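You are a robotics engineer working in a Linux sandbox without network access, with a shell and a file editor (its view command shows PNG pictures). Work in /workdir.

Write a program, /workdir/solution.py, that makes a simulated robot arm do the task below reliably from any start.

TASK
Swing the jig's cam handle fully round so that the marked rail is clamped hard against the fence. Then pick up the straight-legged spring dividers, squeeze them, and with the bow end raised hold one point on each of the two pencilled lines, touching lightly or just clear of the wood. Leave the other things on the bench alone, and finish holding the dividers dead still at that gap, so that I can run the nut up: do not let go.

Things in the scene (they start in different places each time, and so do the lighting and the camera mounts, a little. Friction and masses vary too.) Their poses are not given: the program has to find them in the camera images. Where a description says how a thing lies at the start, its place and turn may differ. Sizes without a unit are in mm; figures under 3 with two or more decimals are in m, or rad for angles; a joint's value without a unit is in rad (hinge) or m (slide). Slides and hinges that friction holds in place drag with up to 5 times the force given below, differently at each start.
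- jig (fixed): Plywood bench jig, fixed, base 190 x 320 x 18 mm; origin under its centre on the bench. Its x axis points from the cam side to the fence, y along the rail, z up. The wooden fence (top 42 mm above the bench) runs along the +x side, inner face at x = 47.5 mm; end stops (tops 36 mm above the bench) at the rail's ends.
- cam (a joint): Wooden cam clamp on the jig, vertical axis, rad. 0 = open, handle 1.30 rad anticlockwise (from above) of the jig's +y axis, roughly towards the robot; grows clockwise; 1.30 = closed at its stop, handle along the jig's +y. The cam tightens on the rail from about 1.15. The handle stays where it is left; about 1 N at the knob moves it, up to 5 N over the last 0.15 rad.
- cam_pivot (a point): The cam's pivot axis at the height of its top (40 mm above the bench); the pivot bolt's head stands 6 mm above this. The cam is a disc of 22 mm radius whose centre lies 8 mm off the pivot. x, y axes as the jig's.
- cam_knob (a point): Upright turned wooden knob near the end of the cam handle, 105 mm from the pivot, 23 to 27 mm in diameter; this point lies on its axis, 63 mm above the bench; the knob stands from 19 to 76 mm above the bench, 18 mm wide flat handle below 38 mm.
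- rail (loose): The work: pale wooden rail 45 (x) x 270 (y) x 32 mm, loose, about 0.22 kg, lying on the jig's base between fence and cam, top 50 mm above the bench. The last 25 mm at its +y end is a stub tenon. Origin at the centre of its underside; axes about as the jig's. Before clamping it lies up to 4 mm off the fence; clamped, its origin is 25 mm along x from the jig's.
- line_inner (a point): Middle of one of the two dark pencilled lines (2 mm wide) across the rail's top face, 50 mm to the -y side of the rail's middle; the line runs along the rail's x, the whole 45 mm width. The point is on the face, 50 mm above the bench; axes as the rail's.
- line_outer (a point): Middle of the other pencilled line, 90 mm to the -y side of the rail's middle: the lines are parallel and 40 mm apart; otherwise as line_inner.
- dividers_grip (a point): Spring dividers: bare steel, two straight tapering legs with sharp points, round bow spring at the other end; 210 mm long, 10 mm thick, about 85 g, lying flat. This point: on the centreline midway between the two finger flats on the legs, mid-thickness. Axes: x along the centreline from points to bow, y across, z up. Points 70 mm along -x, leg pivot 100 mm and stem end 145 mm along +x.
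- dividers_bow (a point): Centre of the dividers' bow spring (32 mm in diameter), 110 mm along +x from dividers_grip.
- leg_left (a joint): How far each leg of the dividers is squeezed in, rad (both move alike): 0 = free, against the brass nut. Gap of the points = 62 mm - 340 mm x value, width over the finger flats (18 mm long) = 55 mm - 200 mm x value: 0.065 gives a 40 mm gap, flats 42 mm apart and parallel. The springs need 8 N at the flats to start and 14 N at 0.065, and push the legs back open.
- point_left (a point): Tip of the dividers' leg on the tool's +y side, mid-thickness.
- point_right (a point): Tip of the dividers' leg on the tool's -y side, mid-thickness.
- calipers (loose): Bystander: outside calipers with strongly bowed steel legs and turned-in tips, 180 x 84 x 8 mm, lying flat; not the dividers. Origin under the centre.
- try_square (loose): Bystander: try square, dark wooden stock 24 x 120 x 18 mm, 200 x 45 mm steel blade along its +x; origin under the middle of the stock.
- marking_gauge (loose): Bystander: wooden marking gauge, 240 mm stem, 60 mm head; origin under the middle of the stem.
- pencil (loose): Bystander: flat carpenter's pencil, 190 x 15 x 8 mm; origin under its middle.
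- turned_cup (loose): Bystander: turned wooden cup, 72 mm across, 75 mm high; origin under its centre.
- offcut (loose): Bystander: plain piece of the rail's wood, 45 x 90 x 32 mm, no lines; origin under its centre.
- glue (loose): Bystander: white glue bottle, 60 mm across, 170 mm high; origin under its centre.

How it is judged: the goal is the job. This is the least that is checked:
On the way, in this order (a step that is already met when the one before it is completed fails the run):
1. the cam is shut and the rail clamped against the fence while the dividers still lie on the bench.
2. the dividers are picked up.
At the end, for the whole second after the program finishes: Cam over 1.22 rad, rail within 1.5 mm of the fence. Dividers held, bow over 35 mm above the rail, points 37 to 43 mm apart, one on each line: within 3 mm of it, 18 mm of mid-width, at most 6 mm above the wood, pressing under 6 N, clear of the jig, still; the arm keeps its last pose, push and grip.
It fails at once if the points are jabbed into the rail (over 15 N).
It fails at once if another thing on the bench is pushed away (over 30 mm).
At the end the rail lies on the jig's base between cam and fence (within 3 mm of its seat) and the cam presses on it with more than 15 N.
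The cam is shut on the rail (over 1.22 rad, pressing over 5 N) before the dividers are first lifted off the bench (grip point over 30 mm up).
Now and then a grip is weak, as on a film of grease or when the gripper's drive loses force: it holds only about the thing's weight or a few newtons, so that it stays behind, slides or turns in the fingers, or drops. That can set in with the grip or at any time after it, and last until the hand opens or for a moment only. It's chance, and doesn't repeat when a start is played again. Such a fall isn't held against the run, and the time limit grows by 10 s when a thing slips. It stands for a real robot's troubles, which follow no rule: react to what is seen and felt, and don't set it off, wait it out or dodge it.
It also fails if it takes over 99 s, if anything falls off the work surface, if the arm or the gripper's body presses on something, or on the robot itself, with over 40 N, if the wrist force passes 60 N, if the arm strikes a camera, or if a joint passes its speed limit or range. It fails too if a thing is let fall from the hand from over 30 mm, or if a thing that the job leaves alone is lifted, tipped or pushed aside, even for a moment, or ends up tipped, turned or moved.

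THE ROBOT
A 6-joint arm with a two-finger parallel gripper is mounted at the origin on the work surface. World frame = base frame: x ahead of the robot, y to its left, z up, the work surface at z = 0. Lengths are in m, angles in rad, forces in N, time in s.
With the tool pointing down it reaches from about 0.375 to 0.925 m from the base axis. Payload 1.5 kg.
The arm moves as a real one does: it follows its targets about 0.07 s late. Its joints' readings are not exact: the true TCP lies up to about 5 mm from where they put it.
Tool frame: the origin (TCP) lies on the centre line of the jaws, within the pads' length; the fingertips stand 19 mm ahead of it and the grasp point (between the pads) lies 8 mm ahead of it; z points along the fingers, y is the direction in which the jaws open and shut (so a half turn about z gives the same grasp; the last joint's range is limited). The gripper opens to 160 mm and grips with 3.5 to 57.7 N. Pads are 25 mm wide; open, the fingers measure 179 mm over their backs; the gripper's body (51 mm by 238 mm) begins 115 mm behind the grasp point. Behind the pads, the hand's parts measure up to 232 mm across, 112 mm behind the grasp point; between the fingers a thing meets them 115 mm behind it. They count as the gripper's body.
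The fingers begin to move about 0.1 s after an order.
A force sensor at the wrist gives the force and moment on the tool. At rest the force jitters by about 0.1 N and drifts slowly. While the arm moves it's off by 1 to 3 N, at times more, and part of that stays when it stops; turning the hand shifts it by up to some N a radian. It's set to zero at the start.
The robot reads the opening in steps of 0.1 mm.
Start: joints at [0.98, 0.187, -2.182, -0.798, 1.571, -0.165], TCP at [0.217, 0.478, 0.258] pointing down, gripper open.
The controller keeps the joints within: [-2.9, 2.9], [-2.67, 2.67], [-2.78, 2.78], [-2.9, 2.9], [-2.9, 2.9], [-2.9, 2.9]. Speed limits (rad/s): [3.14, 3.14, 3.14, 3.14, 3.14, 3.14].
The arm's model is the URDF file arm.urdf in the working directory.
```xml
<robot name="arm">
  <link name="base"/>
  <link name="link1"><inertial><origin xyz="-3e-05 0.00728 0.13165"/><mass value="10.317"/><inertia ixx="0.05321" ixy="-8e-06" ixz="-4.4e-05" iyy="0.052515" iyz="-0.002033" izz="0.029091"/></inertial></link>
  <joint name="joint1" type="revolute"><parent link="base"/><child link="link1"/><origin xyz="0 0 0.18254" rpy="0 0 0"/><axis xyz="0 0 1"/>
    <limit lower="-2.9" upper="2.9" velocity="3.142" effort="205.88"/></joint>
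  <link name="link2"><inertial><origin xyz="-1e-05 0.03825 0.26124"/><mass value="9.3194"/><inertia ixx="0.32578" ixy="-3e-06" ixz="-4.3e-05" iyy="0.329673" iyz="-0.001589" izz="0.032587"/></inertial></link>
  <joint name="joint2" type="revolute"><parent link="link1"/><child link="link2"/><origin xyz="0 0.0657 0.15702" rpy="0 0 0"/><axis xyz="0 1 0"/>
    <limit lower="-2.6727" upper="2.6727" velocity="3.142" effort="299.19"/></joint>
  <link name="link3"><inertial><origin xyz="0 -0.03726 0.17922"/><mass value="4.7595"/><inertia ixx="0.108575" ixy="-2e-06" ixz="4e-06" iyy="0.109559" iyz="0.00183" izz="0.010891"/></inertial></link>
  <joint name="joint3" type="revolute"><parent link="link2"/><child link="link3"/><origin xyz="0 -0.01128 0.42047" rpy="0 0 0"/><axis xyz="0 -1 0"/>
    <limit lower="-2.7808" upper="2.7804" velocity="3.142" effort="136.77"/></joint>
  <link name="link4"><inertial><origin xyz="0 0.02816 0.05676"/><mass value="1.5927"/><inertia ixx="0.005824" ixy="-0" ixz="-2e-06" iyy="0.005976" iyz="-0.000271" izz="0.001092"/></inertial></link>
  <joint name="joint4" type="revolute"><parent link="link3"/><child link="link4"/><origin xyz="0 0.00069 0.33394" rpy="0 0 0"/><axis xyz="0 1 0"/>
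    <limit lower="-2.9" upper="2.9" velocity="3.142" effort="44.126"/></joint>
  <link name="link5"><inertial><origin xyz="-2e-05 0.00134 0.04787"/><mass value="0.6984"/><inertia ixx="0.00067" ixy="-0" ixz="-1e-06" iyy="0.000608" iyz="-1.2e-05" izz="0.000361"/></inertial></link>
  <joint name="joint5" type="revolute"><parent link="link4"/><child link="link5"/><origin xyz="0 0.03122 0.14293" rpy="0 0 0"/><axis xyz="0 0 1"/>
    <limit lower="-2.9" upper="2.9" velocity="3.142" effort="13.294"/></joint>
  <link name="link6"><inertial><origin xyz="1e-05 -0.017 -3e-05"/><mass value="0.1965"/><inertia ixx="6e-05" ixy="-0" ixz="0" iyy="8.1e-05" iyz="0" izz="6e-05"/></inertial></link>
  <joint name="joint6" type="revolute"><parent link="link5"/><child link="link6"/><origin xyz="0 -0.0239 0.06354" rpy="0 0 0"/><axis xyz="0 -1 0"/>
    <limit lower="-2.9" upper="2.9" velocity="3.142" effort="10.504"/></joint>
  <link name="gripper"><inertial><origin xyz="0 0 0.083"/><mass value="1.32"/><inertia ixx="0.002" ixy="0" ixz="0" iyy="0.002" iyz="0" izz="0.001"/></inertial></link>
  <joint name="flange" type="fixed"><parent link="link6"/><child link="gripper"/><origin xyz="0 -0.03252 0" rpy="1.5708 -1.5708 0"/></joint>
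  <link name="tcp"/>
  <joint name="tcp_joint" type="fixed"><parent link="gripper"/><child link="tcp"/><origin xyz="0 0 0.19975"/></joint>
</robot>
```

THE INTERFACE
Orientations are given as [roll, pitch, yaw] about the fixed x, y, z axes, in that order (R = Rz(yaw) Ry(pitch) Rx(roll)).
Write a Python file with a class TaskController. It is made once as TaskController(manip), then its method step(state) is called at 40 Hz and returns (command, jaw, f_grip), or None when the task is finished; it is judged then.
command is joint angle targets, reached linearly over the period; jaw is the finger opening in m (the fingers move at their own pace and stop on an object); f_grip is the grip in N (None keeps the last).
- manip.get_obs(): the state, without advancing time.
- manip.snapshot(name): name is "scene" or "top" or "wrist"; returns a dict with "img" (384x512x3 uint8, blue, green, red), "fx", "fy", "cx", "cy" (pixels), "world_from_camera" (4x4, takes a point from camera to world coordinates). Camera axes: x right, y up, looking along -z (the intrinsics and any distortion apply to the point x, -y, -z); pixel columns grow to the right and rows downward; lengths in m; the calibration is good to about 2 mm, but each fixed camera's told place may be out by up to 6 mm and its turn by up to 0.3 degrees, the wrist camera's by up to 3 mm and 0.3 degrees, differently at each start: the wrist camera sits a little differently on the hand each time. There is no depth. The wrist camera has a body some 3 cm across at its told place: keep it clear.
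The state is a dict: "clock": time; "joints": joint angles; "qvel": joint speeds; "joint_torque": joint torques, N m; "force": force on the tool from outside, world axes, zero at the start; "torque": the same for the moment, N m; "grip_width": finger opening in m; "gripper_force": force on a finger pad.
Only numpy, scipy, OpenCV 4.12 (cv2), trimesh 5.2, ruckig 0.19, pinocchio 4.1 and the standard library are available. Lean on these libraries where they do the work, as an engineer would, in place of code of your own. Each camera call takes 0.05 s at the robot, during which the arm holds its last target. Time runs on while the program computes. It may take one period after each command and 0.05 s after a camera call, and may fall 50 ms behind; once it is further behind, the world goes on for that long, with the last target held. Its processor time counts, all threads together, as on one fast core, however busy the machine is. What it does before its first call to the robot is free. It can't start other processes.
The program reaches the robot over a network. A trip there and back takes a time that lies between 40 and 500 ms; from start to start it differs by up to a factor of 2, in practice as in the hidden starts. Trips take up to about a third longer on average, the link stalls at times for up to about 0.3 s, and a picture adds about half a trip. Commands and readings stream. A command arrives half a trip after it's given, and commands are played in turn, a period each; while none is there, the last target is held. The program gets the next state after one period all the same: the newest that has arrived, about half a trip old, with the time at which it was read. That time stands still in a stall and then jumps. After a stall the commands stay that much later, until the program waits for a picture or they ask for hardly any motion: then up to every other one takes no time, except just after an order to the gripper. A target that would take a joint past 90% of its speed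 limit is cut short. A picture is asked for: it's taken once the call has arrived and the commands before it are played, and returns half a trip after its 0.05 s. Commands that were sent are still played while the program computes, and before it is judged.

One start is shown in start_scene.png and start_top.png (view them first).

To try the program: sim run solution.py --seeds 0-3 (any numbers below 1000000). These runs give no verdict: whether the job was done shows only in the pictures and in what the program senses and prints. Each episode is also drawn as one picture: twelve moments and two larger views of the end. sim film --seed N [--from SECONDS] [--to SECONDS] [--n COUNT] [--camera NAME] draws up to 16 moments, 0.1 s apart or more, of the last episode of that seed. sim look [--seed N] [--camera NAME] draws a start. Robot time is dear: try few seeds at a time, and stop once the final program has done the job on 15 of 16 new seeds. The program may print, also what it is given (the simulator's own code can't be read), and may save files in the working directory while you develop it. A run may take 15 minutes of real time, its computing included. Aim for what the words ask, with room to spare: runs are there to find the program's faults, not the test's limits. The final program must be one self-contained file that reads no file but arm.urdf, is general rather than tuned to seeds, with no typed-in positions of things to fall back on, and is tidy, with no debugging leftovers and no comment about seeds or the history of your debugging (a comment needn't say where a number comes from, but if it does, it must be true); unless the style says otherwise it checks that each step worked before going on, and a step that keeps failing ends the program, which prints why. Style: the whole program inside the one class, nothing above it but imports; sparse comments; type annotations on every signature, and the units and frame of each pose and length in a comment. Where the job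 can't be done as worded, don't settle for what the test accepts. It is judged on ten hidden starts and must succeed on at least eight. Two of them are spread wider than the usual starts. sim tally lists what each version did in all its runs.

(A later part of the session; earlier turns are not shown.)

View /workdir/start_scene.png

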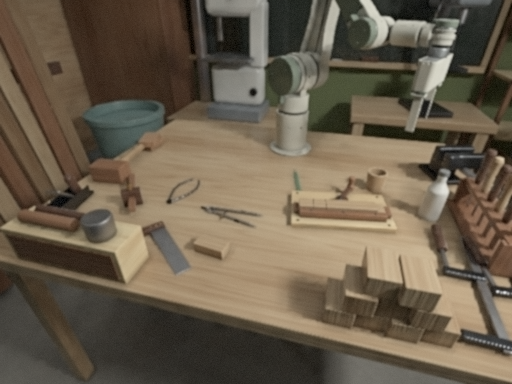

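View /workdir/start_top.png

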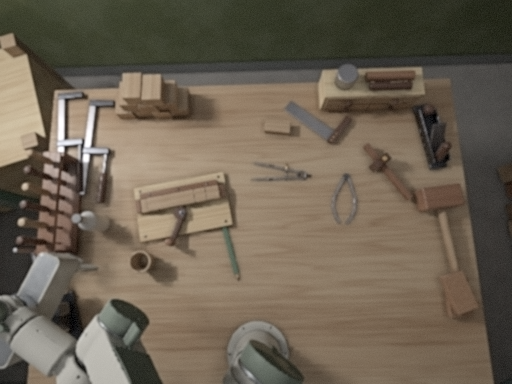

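```bash
cd /workdir; cat > solution.py <<'E'
from collections import deque
from typing import Any, Callable, Generator

import cv2
import numpy as np
import pinocchio as pin
from scipy.ndimage import map_coordinates
from scipy.optimize import least_squares


class TaskController:
    """Shuts the cam clamp, then holds the squeezed dividers on the pencilled lines.

    Lengths are in m, angles in rad, forces in N. A pose is [x, y, z, roll, pitch, yaw] or the
    4x4 matrix of it, in the world frame unless noted. The hand frame has its origin midway
    between the fingertips, z up the fingers and x towards the wrist camera.
    """

    Command = tuple[np.ndarray, float, float]
    Steps = Generator[Command, None, Any]
    Shot = dict[str, Any]
    Model = Callable[[np.ndarray], np.ndarray]

    DT = 0.025  # s
    TCP_FROM_HAND = np.array([[1, 0, 0, 0], [0, -1, 0, 0], [0, 0, -1, 0.019], [0, 0, 0, 1.0]])  # m

    # m, jig frame
    SCREWS = np.array([[0.08, 0.14, 0.019], [0.08, -0.14, 0.019], [-0.08, 0.14, 0.019],
                       [-0.08, -0.14, 0.019], [0.0575, 0.1, 0.043], [0.0575, 0.0, 0.043],
                       [0.0575, -0.1, 0.043]])
    PIVOT = np.array([-0.0265, 0.0, 0.04])
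    RAIL_X, RAIL_TOP, LINES_Y = 0.025, 0.05, -0.07
    KNOB_ARM, KNOB_RADIUS, PUSH_HEIGHT = 0.105, 0.0125, 0.056
    CAM_SHUT = 1.30  # rad

    def __init__(self, manip: Any) -> None:
        cv2.setNumThreads(1)
        self.manip = manip
        self.arm = pin.buildModelFromUrdf("arm.urdf")
        self.arm_data = self.arm.createData()
        self.tcp = self.arm.getFrameId("tcp")
        self.state: dict[str, Any] = {}
        self.forces: deque[np.ndarray] = deque(maxlen=4)
        self.q = np.zeros(6)  # rad, last joint target
        self.target = np.zeros(6)  # last hand target, world
        self.jaw, self.grip = 0.16, 30.0
        self.told_mount = np.eye(4)  # camera pose as reported, hand frame
        self.mount = np.eye(4)  # camera pose as measured, hand frame
        self.jig = np.zeros(6)  # jig pose, world
        self.plan = self._job()

    def step(self, state: dict[str, Any]) -> Command | None:
        self.state = state
        self.forces.append(np.asarray(state["force"]))
        try:
            return next(self.plan, None)
        except RuntimeError as fault:
            print(f"Stopped: {fault}")
            return None

    # ---- geometry ----

    @staticmethod
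    def _matrix(pose: np.ndarray) -> np.ndarray:
        return pin.SE3(pin.rpy.rpyToMatrix(np.array(pose[3:6], float)), np.array(pose[:3], float)).homogeneous

    @staticmethod
    def _pose(matrix: np.ndarray) -> np.ndarray:
        return np.r_[matrix[:3, 3], pin.rpy.matrixToRpy(matrix[:3, :3])]

    @staticmethod
    def _apply(matrix: np.ndarray, points: Any) -> np.ndarray:
        return np.asarray(points) @ matrix[:3, :3].T + matrix[:3, 3]

    @staticmethod
    def _wrap(angle: float) -> float:
        return (angle + np.pi) % (2 * np.pi) - np.pi

    def _hand(self, q: np.ndarray) -> np.ndarray:
        pin.framesForwardKinematics(self.arm, self.arm_data, np.asarray(q, float))
        return self.arm_data.oMf[self.tcp].homogeneous @ self.TCP_FROM_HAND

    def _joints(self, pose: np.ndarray) -> np.ndarray:
        goal = pin.SE3(self._matrix(pose) @ np.linalg.inv(self.TCP_FROM_HAND))
        q = self.q.copy()
        for _ in range(20):
            pin.framesForwardKinematics(self.arm, self.arm_data, q)
            error = pin.log6(self.arm_data.oMf[self.tcp].actInv(goal)).vector
            if np.abs(error).max() < 1e-7:
                break
            jacobian = pin.computeFrameJacobian(self.arm, self.arm_data, q, self.tcp)
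            q += np.linalg.lstsq(jacobian, error, rcond=1e-4)[0]
        if np.abs(error).max() > 1e-4 or (np.abs(q) > self.arm.upperPositionLimit - 0.02).any():
            raise RuntimeError(f"the hand cannot reach {np.round(pose, 3)}")
        return q

    # ---- motion ----

    def _hold(self, seconds: float) -> Steps:
        for _ in range(round(seconds / self.DT)):
            yield self.q, self.jaw, self.grip

    def _goto(self, pose: np.ndarray) -> Steps:
        self.q, self.target = self._joints(pose), np.array(pose)
        yield self.q, self.jaw, self.grip

    def _follow(self, path: Callable[[float], np.ndarray], seconds: float,
                stop: Callable[[], bool] | None = None) -> Steps:
        """Run a minimum-jerk move along path(0..1); False if `stop` cut it short."""
        count = int(np.ceil(seconds / self.DT))
        for u in np.arange(1, count + 1) / count:
            if stop and stop():
                return False
            yield from self._goto(path(u ** 3 * (10 - 15 * u + 6 * u * u)))
        return True

    def _move(self, pose: np.ndarray, speed: float = 0.25, turn: float = 1.0,
              stop: Callable[[], bool] | None = None) -> Steps:
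        """Straight move to a hand pose (world) at a mean speed in m/s and turn in rad/s."""
        start, change = self.target, pose - self.target
        length, angle = np.linalg.norm(change[:3]), np.abs(change[3:]).max()
        seconds = max(length / speed, angle / turn, np.sqrt(length / 0.2), np.sqrt(angle), 0.2)
        return (yield from self._follow(lambda s: start + s * change, seconds, stop))

    def _settle(self) -> Steps:
        """Wait until the readings show the arm at rest on its target."""
        yield from self._hold(0.15)
        for _ in range(60):
            if np.abs(self.state["joints"] - self.q).max() < 0.002 and np.abs(self.state["qvel"]).max() < 0.01:
                break
            yield from self._hold(self.DT)
        yield from self._hold(0.1)

    def _force(self) -> np.ndarray:
        return np.mean(self.forces, axis=0)

    # ---- pictures ----

    def _look(self, name: str = "wrist") -> Steps:
        yield from self._hold(0.2)
        shot = dict(self.manip.snapshot(name))
        camera = np.asarray(shot["world_from_camera"])
        if name == "wrist":
            shot["hand"] = camera @ np.linalg.inv(self.told_mount)
            camera = shot["hand"] @ self.mount
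        shot["camera"] = camera
        self._add_layers(shot)
        yield from self._hold(self.DT)
        return shot

    @staticmethod
    def _add_layers(shot: Shot) -> None:
        blue, green, red = cv2.split(shot["img"].astype(np.float32))
        luma = 0.114 * blue + 0.587 * green + 0.299 * red + 8
        smooth = cv2.GaussianBlur(luma, (0, 0), 1.6)  # the colour is blurrier than the brightness
        warmth = (red - blue) / smooth
        wood = np.median(warmth[warmth > 0.15])
        shot["steel"] = np.clip(1 - warmth / wood, 0.1, 1.0)
        shot["dark"] = -np.log(luma)
        shot["red"] = (red - green) / smooth

    @staticmethod
    def _projection(shot: Shot) -> np.ndarray:
        lens = np.array([[shot["fx"], 0, -shot["cx"]], [0, -shot["fy"], -shot["cy"]], [0, 0, -1]])
        return lens @ np.linalg.inv(shot["camera"])[:3]

    def _search(self, shot: Shot, layer: np.ndarray, template: np.ndarray, cell: float,
                centre: np.ndarray, span: float, yaws: np.ndarray) -> list[tuple[float, np.ndarray]]:
        """Match a plan view (cell m per pixel) within `span` m of `centre` (world), level with it.

        Returns the score and the pose (world) of the best match at each yaw, best first.
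        """
        rows, cols = template.shape[:2]
        margin = int(span / cell)
        corner = -cell * (np.array([cols - 1, rows - 1]) / 2 + margin)
        grid = np.array([[cell, 0, corner[0]], [0, cell, corner[1]], [0, 0, 0], [0, 0, 1]])
        projection, found = self._projection(shot), []
        for yaw in yaws:
            frame = self._matrix(np.r_[centre, 0, 0, yaw])
            plan = cv2.warpPerspective(layer, projection @ frame @ grid, (cols + 2 * margin, rows + 2 * margin),
                                       flags=cv2.INTER_LINEAR | cv2.WARP_INVERSE_MAP,
                                       borderMode=cv2.BORDER_REPLICATE)
            _, score, _, at = cv2.minMaxLoc(cv2.matchTemplate(plan, template, cv2.TM_CCOEFF_NORMED))
            place = self._apply(frame, np.r_[(np.array(at) - margin) * cell, 0])
            found.append((score, np.r_[place, 0, 0, yaw]))
        return sorted(found, key=lambda match: -match[0])

    @staticmethod
    def _stroke(a: Any, b: Any, radius: float, count: int) -> np.ndarray:
        """Rows [x, y, z, direction, radius] along a bar from a to b; radius 0 makes it an edge."""
        a, b = np.array(a, float), np.array(b, float)
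        points = a + (np.arange(count)[:, None] + 0.5) / count * (b - a)
        return np.c_[points, np.tile(np.r_[(b - a) / np.linalg.norm(b - a), radius], (count, 1))]

    def _placed(self, matrix: np.ndarray, strokes: np.ndarray) -> np.ndarray:
        return np.c_[self._apply(matrix, strokes[:, :3]), strokes[:, 3:6] @ matrix[:3, :3].T, strokes[:, 6]]

    def _fit(self, shot: Shot, layer: np.ndarray, model: Model, guess: np.ndarray, sigma: Any,
             reaches: tuple[float, ...], contrast: float) -> tuple[np.ndarray, np.ndarray]:
        """Fit the parameters of a stroke model (world) to the bars and edges of a layer.

        `sigma` is the prior spread of each parameter and `reaches` the search widths in pixels.
        Returns the parameters and which samples were found on the fitted model.
        """
        projection, sigma = self._projection(shot), np.asarray(sigma)
        layer = cv2.GaussianBlur(layer, (0, 0), 0.7)

        def pixels(points: np.ndarray) -> tuple[np.ndarray, np.ndarray]:
            ray = points @ projection[:, :3].T + projection[:, 3]
            return ray[:, :2] / ray[:, 2:], ray[:, 2]

        def sample(offsets: np.ndarray) -> np.ndarray:
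            at = centre[:, None] + offsets[..., None] * normal[:, None]
            return map_coordinates(layer, [at[..., 1], at[..., 0]], order=1, cval=np.nan)

        def misfit(x: np.ndarray) -> np.ndarray:
            return ((pixels(model(guess + x * sigma)[:, :3])[0] - seen) * normal).sum(axis=1)

        x = np.zeros(len(guess))
        for reach in reaches:
            strokes = model(guess + x * sigma)
            centre, depth = pixels(strokes[:, :3])
            along = pixels(strokes[:, :3] + 1e-4 * strokes[:, 3:6])[0] - centre
            normal = along[:, ::-1] * [1, -1] / np.linalg.norm(along, axis=1, keepdims=True)
            half = (shot["fx"] * strokes[:, 6] / depth)[:, None]
            shifts = np.arange(-reach, reach + 0.01, 0.25)
            rise = sample(shifts - half + 1) - sample(shifts - half - 1)
            fall = np.where(half > 0, sample(shifts + half - 1) - sample(shifts + half + 1), rise)
            response = np.nan_to_num(np.sqrt(np.maximum(rise, 0) * np.maximum(fall, 0)))
            best, peak = response.argmax(axis=1), response.max(axis=1)
            near = np.abs(shifts - shifts[best, None]) <= 1.5
            weight = np.maximum(response - 0.8 * peak[:, None], 0) * near + 1e-12
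            seen = centre + ((weight @ shifts) / weight.sum(axis=1))[:, None] * normal
            valid = (peak > contrast) & (best > 0) & (best < len(shifts) - 1)
            scale = max(0.4, reach / 6)

            def residuals(x: np.ndarray) -> np.ndarray:
                error = misfit(x)[valid] / scale
                return np.r_[error / (1 + error ** 2) ** 0.375, x]

            x = least_squares(residuals, x, method="lm", diff_step=None, xtol=1e-4, ftol=1e-4, max_nfev=120).x
        return guess + x * sigma, valid & (np.abs(misfit(x)) < 1.2)

    # ---- the things ----

    def _calibrate(self, shot: Shot) -> bool:
        """Find where the camera really sits on the hand from the outlines of the open pads."""
        y = self.state["grip_width"] / 2  # m, hand frame
        pads = np.vstack([self._stroke([-0.011, y, 0], [0.011, y, 0], 0, 14),
                          self._stroke([-0.0125, y, 0.045], [-0.0125, y, 0.003], 0, 14),
                          self._stroke([0.011, -y, 0], [-0.011, -y, 0], 0, 14),
                          self._stroke([-0.0125, -y, 0.003], [-0.0125, -y, 0.045], 0, 14)])
        shift, found = self._fit(shot, -np.exp(-shot["dark"]),
                                 lambda p: self._placed(shot["hand"] @ self._matrix(np.r_[p, 0, 0, 0]), pads),
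                                 np.zeros(3), [0.004] * 3, (14, 6, 3, 2), 12)
        if found.reshape(4, -1).mean(axis=1).min() < 0.4:
            return False
        self.mount[:3, 3] -= shift
        shot["camera"] = shot["hand"] @ self.mount
        return True

    def _search_jig(self, shot: Shot, centre: np.ndarray, span: float, yaws: np.ndarray,
                    cell: float) -> tuple[float, np.ndarray]:
        def px(x: float, y: float) -> tuple[int, int]:  # mm, jig frame
            return round(x + 120), round(y + 180)

        plan = np.full((360, 240, 2), (0.0, 0.0), np.float32)  # darkness, redness
        cv2.rectangle(plan, px(-95, -160), px(95, 160), (-0.1, -0.3), -1)
        cv2.rectangle(plan, px(2, -152), px(47, 152), (0.4, 0.4), -1)
        cv2.rectangle(plan, px(47, -140), px(68, 140), (0.4, 0.4), -1)
        cv2.rectangle(plan, px(0, -137), px(45, 137), (-0.05, 0.0), -1)
        cv2.circle(plan, px(-25, 7), 22, (0.8, 0.2), -1)
        cv2.line(plan, px(-27, 0), px(-120, 26), (0.8, 0.2), 18)
        template = cv2.resize(plan, None, fx=0.001 / cell, fy=0.001 / cell, interpolation=cv2.INTER_AREA)
        layer = np.dstack([shot["dark"], 4 * shot["red"]])
        score, pose = self._search(shot, layer, template, cell, np.r_[centre[:2], 0.035], span, yaws)[0]
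        return score, pose * [1, 1, 0, 1, 1, 1]

    def _fit_jig(self, shot: Shot, guess: np.ndarray, reaches: tuple[float, ...]) -> tuple[np.ndarray, int]:
        """Jig pose (world) from its screw heads, and how many of them were seen."""
        spokes = 1e-3 * np.array([[np.cos(a), np.sin(a), 0] for a in np.arange(4) * np.pi / 4])
        screws = np.vstack([self._stroke(c - d, c + d, 0.0042, 1) for c in self.SCREWS for d in spokes])
        pose, found = self._fit(shot, shot["steel"], lambda p: self._placed(self._matrix(p), screws), guess,
                                [0.01, 0.01, 0.006, 0.002, 0.002, 0.05], reaches, 0.06)
        return pose, int((found.reshape(-1, 4).sum(axis=1) >= 3).sum())

    def _handle(self, angle: float) -> np.ndarray:
        """Frame (world) on the cam's pivot at bench level, x along the handle."""
        return self._matrix(self.jig) @ self._matrix(np.r_[self.PIVOT[:2], 0, 0, 0, np.pi / 2 + self.CAM_SHUT - angle])

    def _cam_angle(self, shot: Shot) -> float | None:
        bar = self._stroke([0.03, 0, 0.034], [0.085, 0, 0.034], 0.009, 20)
        projection, angles = self._projection(shot), np.arange(-0.2, 1.45, 0.02)
        rays = np.array([np.c_[self._apply(self._handle(a), bar[:, :3]), np.ones(len(bar))] @ projection.T
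                         for a in angles])
        layer = cv2.GaussianBlur(shot["dark"] + 4 * shot["red"], (0, 0), 3)
        darkness = map_coordinates(layer, [rays[..., 1] / rays[..., 2], rays[..., 0] / rays[..., 2]],
                                   order=1, mode="nearest").mean(axis=1)
        angle, found = self._fit(shot, shot["dark"] + 4 * shot["red"],
                                 lambda p: self._placed(self._handle(p[0]), bar),
                                 angles[[darkness.argmax()]], [0.2], (10, 4), 0.1)
        return float(angle[0]) if found.mean() > 0.4 else None

    def _dividers(self, squeeze: float) -> np.ndarray:
        """Strokes of the dividers (m, their own frame) with the legs squeezed in by `squeeze` rad."""
        def leg(x: float, side: int) -> list[float]:
            return [x + 0.022 * squeeze, side * (0.0223 - 0.124 * x - squeeze * (0.1 - x)), 0]

        ring = [[0.11 + 0.0138 * np.cos(a), 0.0138 * np.sin(a), 0] for a in np.arange(12) * np.pi / 6]
        parts = [self._stroke(leg(a, side), leg(b, side), radius, count) for side in (1, -1)
                 for a, b, radius, count in ((-0.066, -0.048, 0.0018, 6), (-0.048, -0.012, 0.003, 12),
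                                             (0.012, 0.047, 0.003, 12), (0.063, 0.09, 0.003, 9))]
        parts += [self._stroke(ring[i], ring[i + 1], 0.0022, 2) for i in (1, 2, 3, 8, 9, 10)]
        parts.append(self._stroke([0.127, 0, 0], [0.143, 0, 0], 0.004, 5))
        parts.append(self._stroke([0.0555, -0.007, 0], [0.0555, 0.007, 0], 0.0018, 6))
        parts += [self._stroke(np.add(leg(-0.0695, side), [0, -1e-4, 0]), np.add(leg(-0.0695, side), [0, 1e-4, 0]), 0, 3)
                  for side in (1, -1)]
        return np.vstack(parts)

    def _search_dividers(self, shot: Shot, centre: np.ndarray, span: float, yaws: np.ndarray,
                         cell: float) -> list[tuple[float, np.ndarray]]:
        plan = np.zeros((108, 252), np.float32)  # 1 mm pixels, centred 37 mm along x from the grip point
        for side in (1, -1):
            cv2.line(plan, (25, 54 + side * 30), (187, 54 + side * 10), 1.0, 5)
        cv2.circle(plan, (199, 54), 14, 1.0, 4)
        cv2.line(plan, (213, 54), (231, 54), 0.7, 6)
        cv2.line(plan, (144, 39), (144, 69), 0.4, 3)
        template = cv2.resize(cv2.GaussianBlur(plan, (0, 0), 600 * cell), None, fx=0.001 / cell, fy=0.001 / cell,
                              interpolation=cv2.INTER_AREA)
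        matches = self._search(shot, shot["steel"], template, cell, centre, span, yaws)
        return [(score, np.r_[self._apply(self._matrix(pose), [-0.037, 0, 0]), pose[3:]]) for score, pose in matches]

    def _fit_dividers(self, shot: Shot, guess: np.ndarray, sigma: Any) -> tuple[np.ndarray, np.ndarray]:
        strokes = self._dividers(0.0)
        return self._fit(shot, shot["steel"], lambda p: self._placed(self._matrix(p), strokes), guess,
                         sigma, (8, 4, 2.5, 2.5), 0.05)

    # ---- the job ----

    def _job(self) -> Steps:
        yield from self._hold(0)
E
cat > t1.py <<'E'
import pickle,cv2,glob,time,numpy as np
from solution import TaskController as TC
np.set_printoptions(precision=4,suppress=True,linewidth=150)
c=TC(None)
st=pickle.load(open(sorted(glob.glob('data/start*'))[0],'rb'))
def prep(s,wrist=False):
    s=dict(s); s['camera']=s['world_from_camera']
    if wrist: s['hand']=s['camera']@np.linalg.inv(c.told_mount); s['camera']=s['hand']@c.mount
    c._add_layers(s); return s
def draw(s,strokes,found=None,k=2,im=None):
    if im is None: im=cv2.resize(s['img'],None,fx=k,fy=k,interpolation=cv2.INTER_CUBIC)
    r=np.c_[strokes[:,:3],np.ones(len(strokes))]@c._projection(s).T; uv=(r[:,:2]/r[:,2:]+.5)*k-.5
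    for i,p in enumerate(uv): cv2.circle(im,tuple(int(x) for x in p*16),16,(0,255,0) if found is None or found[i] else (0,0,255),-1,cv2.LINE_AA,4)
    return im
if __name__=='__main__':
  out=[]
  for i in range(1,8):
    s=dict(st['top']); s['img']=cv2.imread(f'pics/look_{i}.png' if i<7 else 'start_top.png'); s=prep(s); t=time.process_time()
    j=c._search_jig(s,np.array([.55,0.1]),.45,np.arange(-1,1.01,.07),.004); t1=time.process_time()
    d=c._search_dividers(s,np.array([.55,-.05,.005]),.45,np.arange(0,6.28,.07),.003)
    oth=[m[0] for m in d if np.linalg.norm(m[1][:2]-d[0][1][:2])>.06]
    print(j,d[0],oth[0],t1-t,time.process_time()-t1)
    im=draw(s,c._placed(c._matrix(d[0][1]),c._dividers(0)),k=1); out.append(draw(s,c._apply(c._matrix(j[1]),c.SCREWS),k=1,im=im))
  cv2.imwrite('m.png',np.vstack([np.hstack(out[:3]),np.hstack(out[3:6])]))
  c.told_mount=np.linalg.inv(c._hand(st['st']['joints']))@st['wrist']['world_from_camera']
  c.state=st['st']
  o=pickle.load(open('data/p1.pkl','rb'))
  for s in [pickle.load(open(f,'rb'))['wrist'] for f in sorted(glob.glob('data/start*'))][::-1]+o[:2]:
    c.mount=c.told_mount.copy(); print(c._calibrate(prep(s,1)),(c.mount-c.told_mount)[:3,3])
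  for i in (0,1,2):
    s=prep(o[i],1); sc,p=c._search_jig(s,np.array([.57,.3]),.04,np.arange(-.12,.12,.02),.002)
    c.jig,n=c._fit_jig(s,p,(8,4,3)); print(sc,p,c.jig,n,c._cam_angle(s))
  out=[]
  for i in (3,4,5,6):
    s=prep(o[i],1); t=time.process_time(); sc,p=c._search_dividers(s,np.array([.48,-.08,.005]),.04,np.arange(1,1.5,.02),.0015)[0]
    q,f=c._fit_dividers(s,p,[.01,.01,.006,.003,.003,.05]); print(sc,p,q,f.mean(),time.process_time()-t)
    out.append(draw(s,c._placed(c._matrix(q),c._dividers(0)),f))
  cv2.imwrite('m2.png',np.vstack([np.hstack(out[:2]),np.hstack(out[2:])]))
E
python t1.py
```

View /workdir/m.png

View /workdir/m2.png

```text
(0.7039374709129333, array([ 0.5818,  0.2914,  0.    ,  0.    ,  0.    , -0.02  ])) (0.7269805669784546, array([ 0.4716, -0.1078,  0.005 ,  0.    ,  0.    ,  1.26  ])) 0.46968793869018555 0.2142321250000001 0.2677753970000001
(0.49695298075675964, array([ 0.522 ,  0.1006,  0.    ,  0.    ,  0.    , -0.02  ])) (0.7771933674812317, array([ 0.4716, -0.2709,  0.005 ,  0.    ,  0.    ,  1.68  ])) 0.4746079742908478 0.20863172500000005 0.25619270799999994
(0.7304394841194153, array([ 0.5833,  0.0689,  0.    ,  0.    ,  0.    , -0.09  ])) (0.687676727771759, array([ 0.5413, -0.3729,  0.005 ,  0.    ,  0.    ,  3.99  ])) 0.5240198373794556 0.22832828700000007 0.24871698199999992
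(0.6129481196403503, array([ 0.6393,  0.1662,  0.    ,  0.    ,  0.    , -0.02  ])) (0.7417680621147156, array([ 0.5112, -0.3345,  0.005 ,  0.    ,  0.    ,  0.63  ])) 0.5279164910316467 0.22152544300000043 0.3661818029999999
(0.613649308681488, array([ 0.6444,  0.0321,  0.    ,  0.    ,  0.    , -0.16  ])) (0.6307598352432251, array([ 0.5198, -0.2306,  0.005 ,  0.    ,  0.    ,  6.09  ])) 0.5607972145080566 0.26118289299999997 0.3846077710000002
(0.40027138590812683, array([ 0.6157,  0.1867,  0.    ,  0.    ,  0.    , -0.02  ])) (0.7467182874679565, array([ 0.4879, -0.2519,  0.005 ,  0.    ,  0.    ,  0.42  ])) 0.4855407774448395 0.25548639799999995 0.29912602300000035
(0.45144742727279663, array([0.5103, 0.2431, 0.    , 0.    , 0.    , 0.19  ])) (0.7359854578971863, array([ 0.6267, -0.0681,  0.005 ,  0.    ,  0.    ,  4.62  ])) 0.46660006046295166 0.230611648 0.2993677269999999
True [-0.0004 -0.0019 -0.0032]
True [ 0.0001  0.0007 -0.0037]
True [ 0.0002  0.0007 -0.0035]
True [-0.0003  0.0007 -0.0038]
0.7131837010383606 [0.576 0.296 0.    0.    0.    0.   ] [ 0.5768  0.2972 -0.0005  0.0004 -0.0002  0.0022] 5 0.05879560171285933
0.45911315083503723 [0.576 0.294 0.    0.    0.    0.   ] [ 0.5769  0.2962 -0.0005  0.0013 -0.      0.0017] 3 0.06510006316700162
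0.483938604593277 [0.576 0.292 0.    0.    0.    0.   ] [ 0.5769  0.2949 -0.0009  0.0004 -0.0002  0.0036] 4 None
0.933896541595459 [ 0.4683 -0.1119  0.005   0.      0.      1.22  ] [ 0.468  -0.1125  0.0089  0.0004  0.0007  1.2295] 0.9439252336448598 0.05263939299999976
0.7162575125694275 [ 0.4713 -0.1145  0.005   0.      0.      1.24  ] [ 0.4698 -0.1154  0.0086  0.0002 -0.0003  1.2294] 0.822429906542056 0.06867581399999967
0.6960985064506531 [ 0.4713 -0.1145  0.005   0.      0.      1.24  ] [ 0.4696 -0.1151  0.0086  0.0004 -0.0003  1.2302] 0.7289719626168224 0.05994970600000027
0.8697430491447449 [ 0.4699 -0.1077  0.005   0.      0.      1.22  ] [ 0.4688 -0.1134  0.0109  0.0001  0.0004  1.2301] 0.8130841121495327 0.047844261999999915
```

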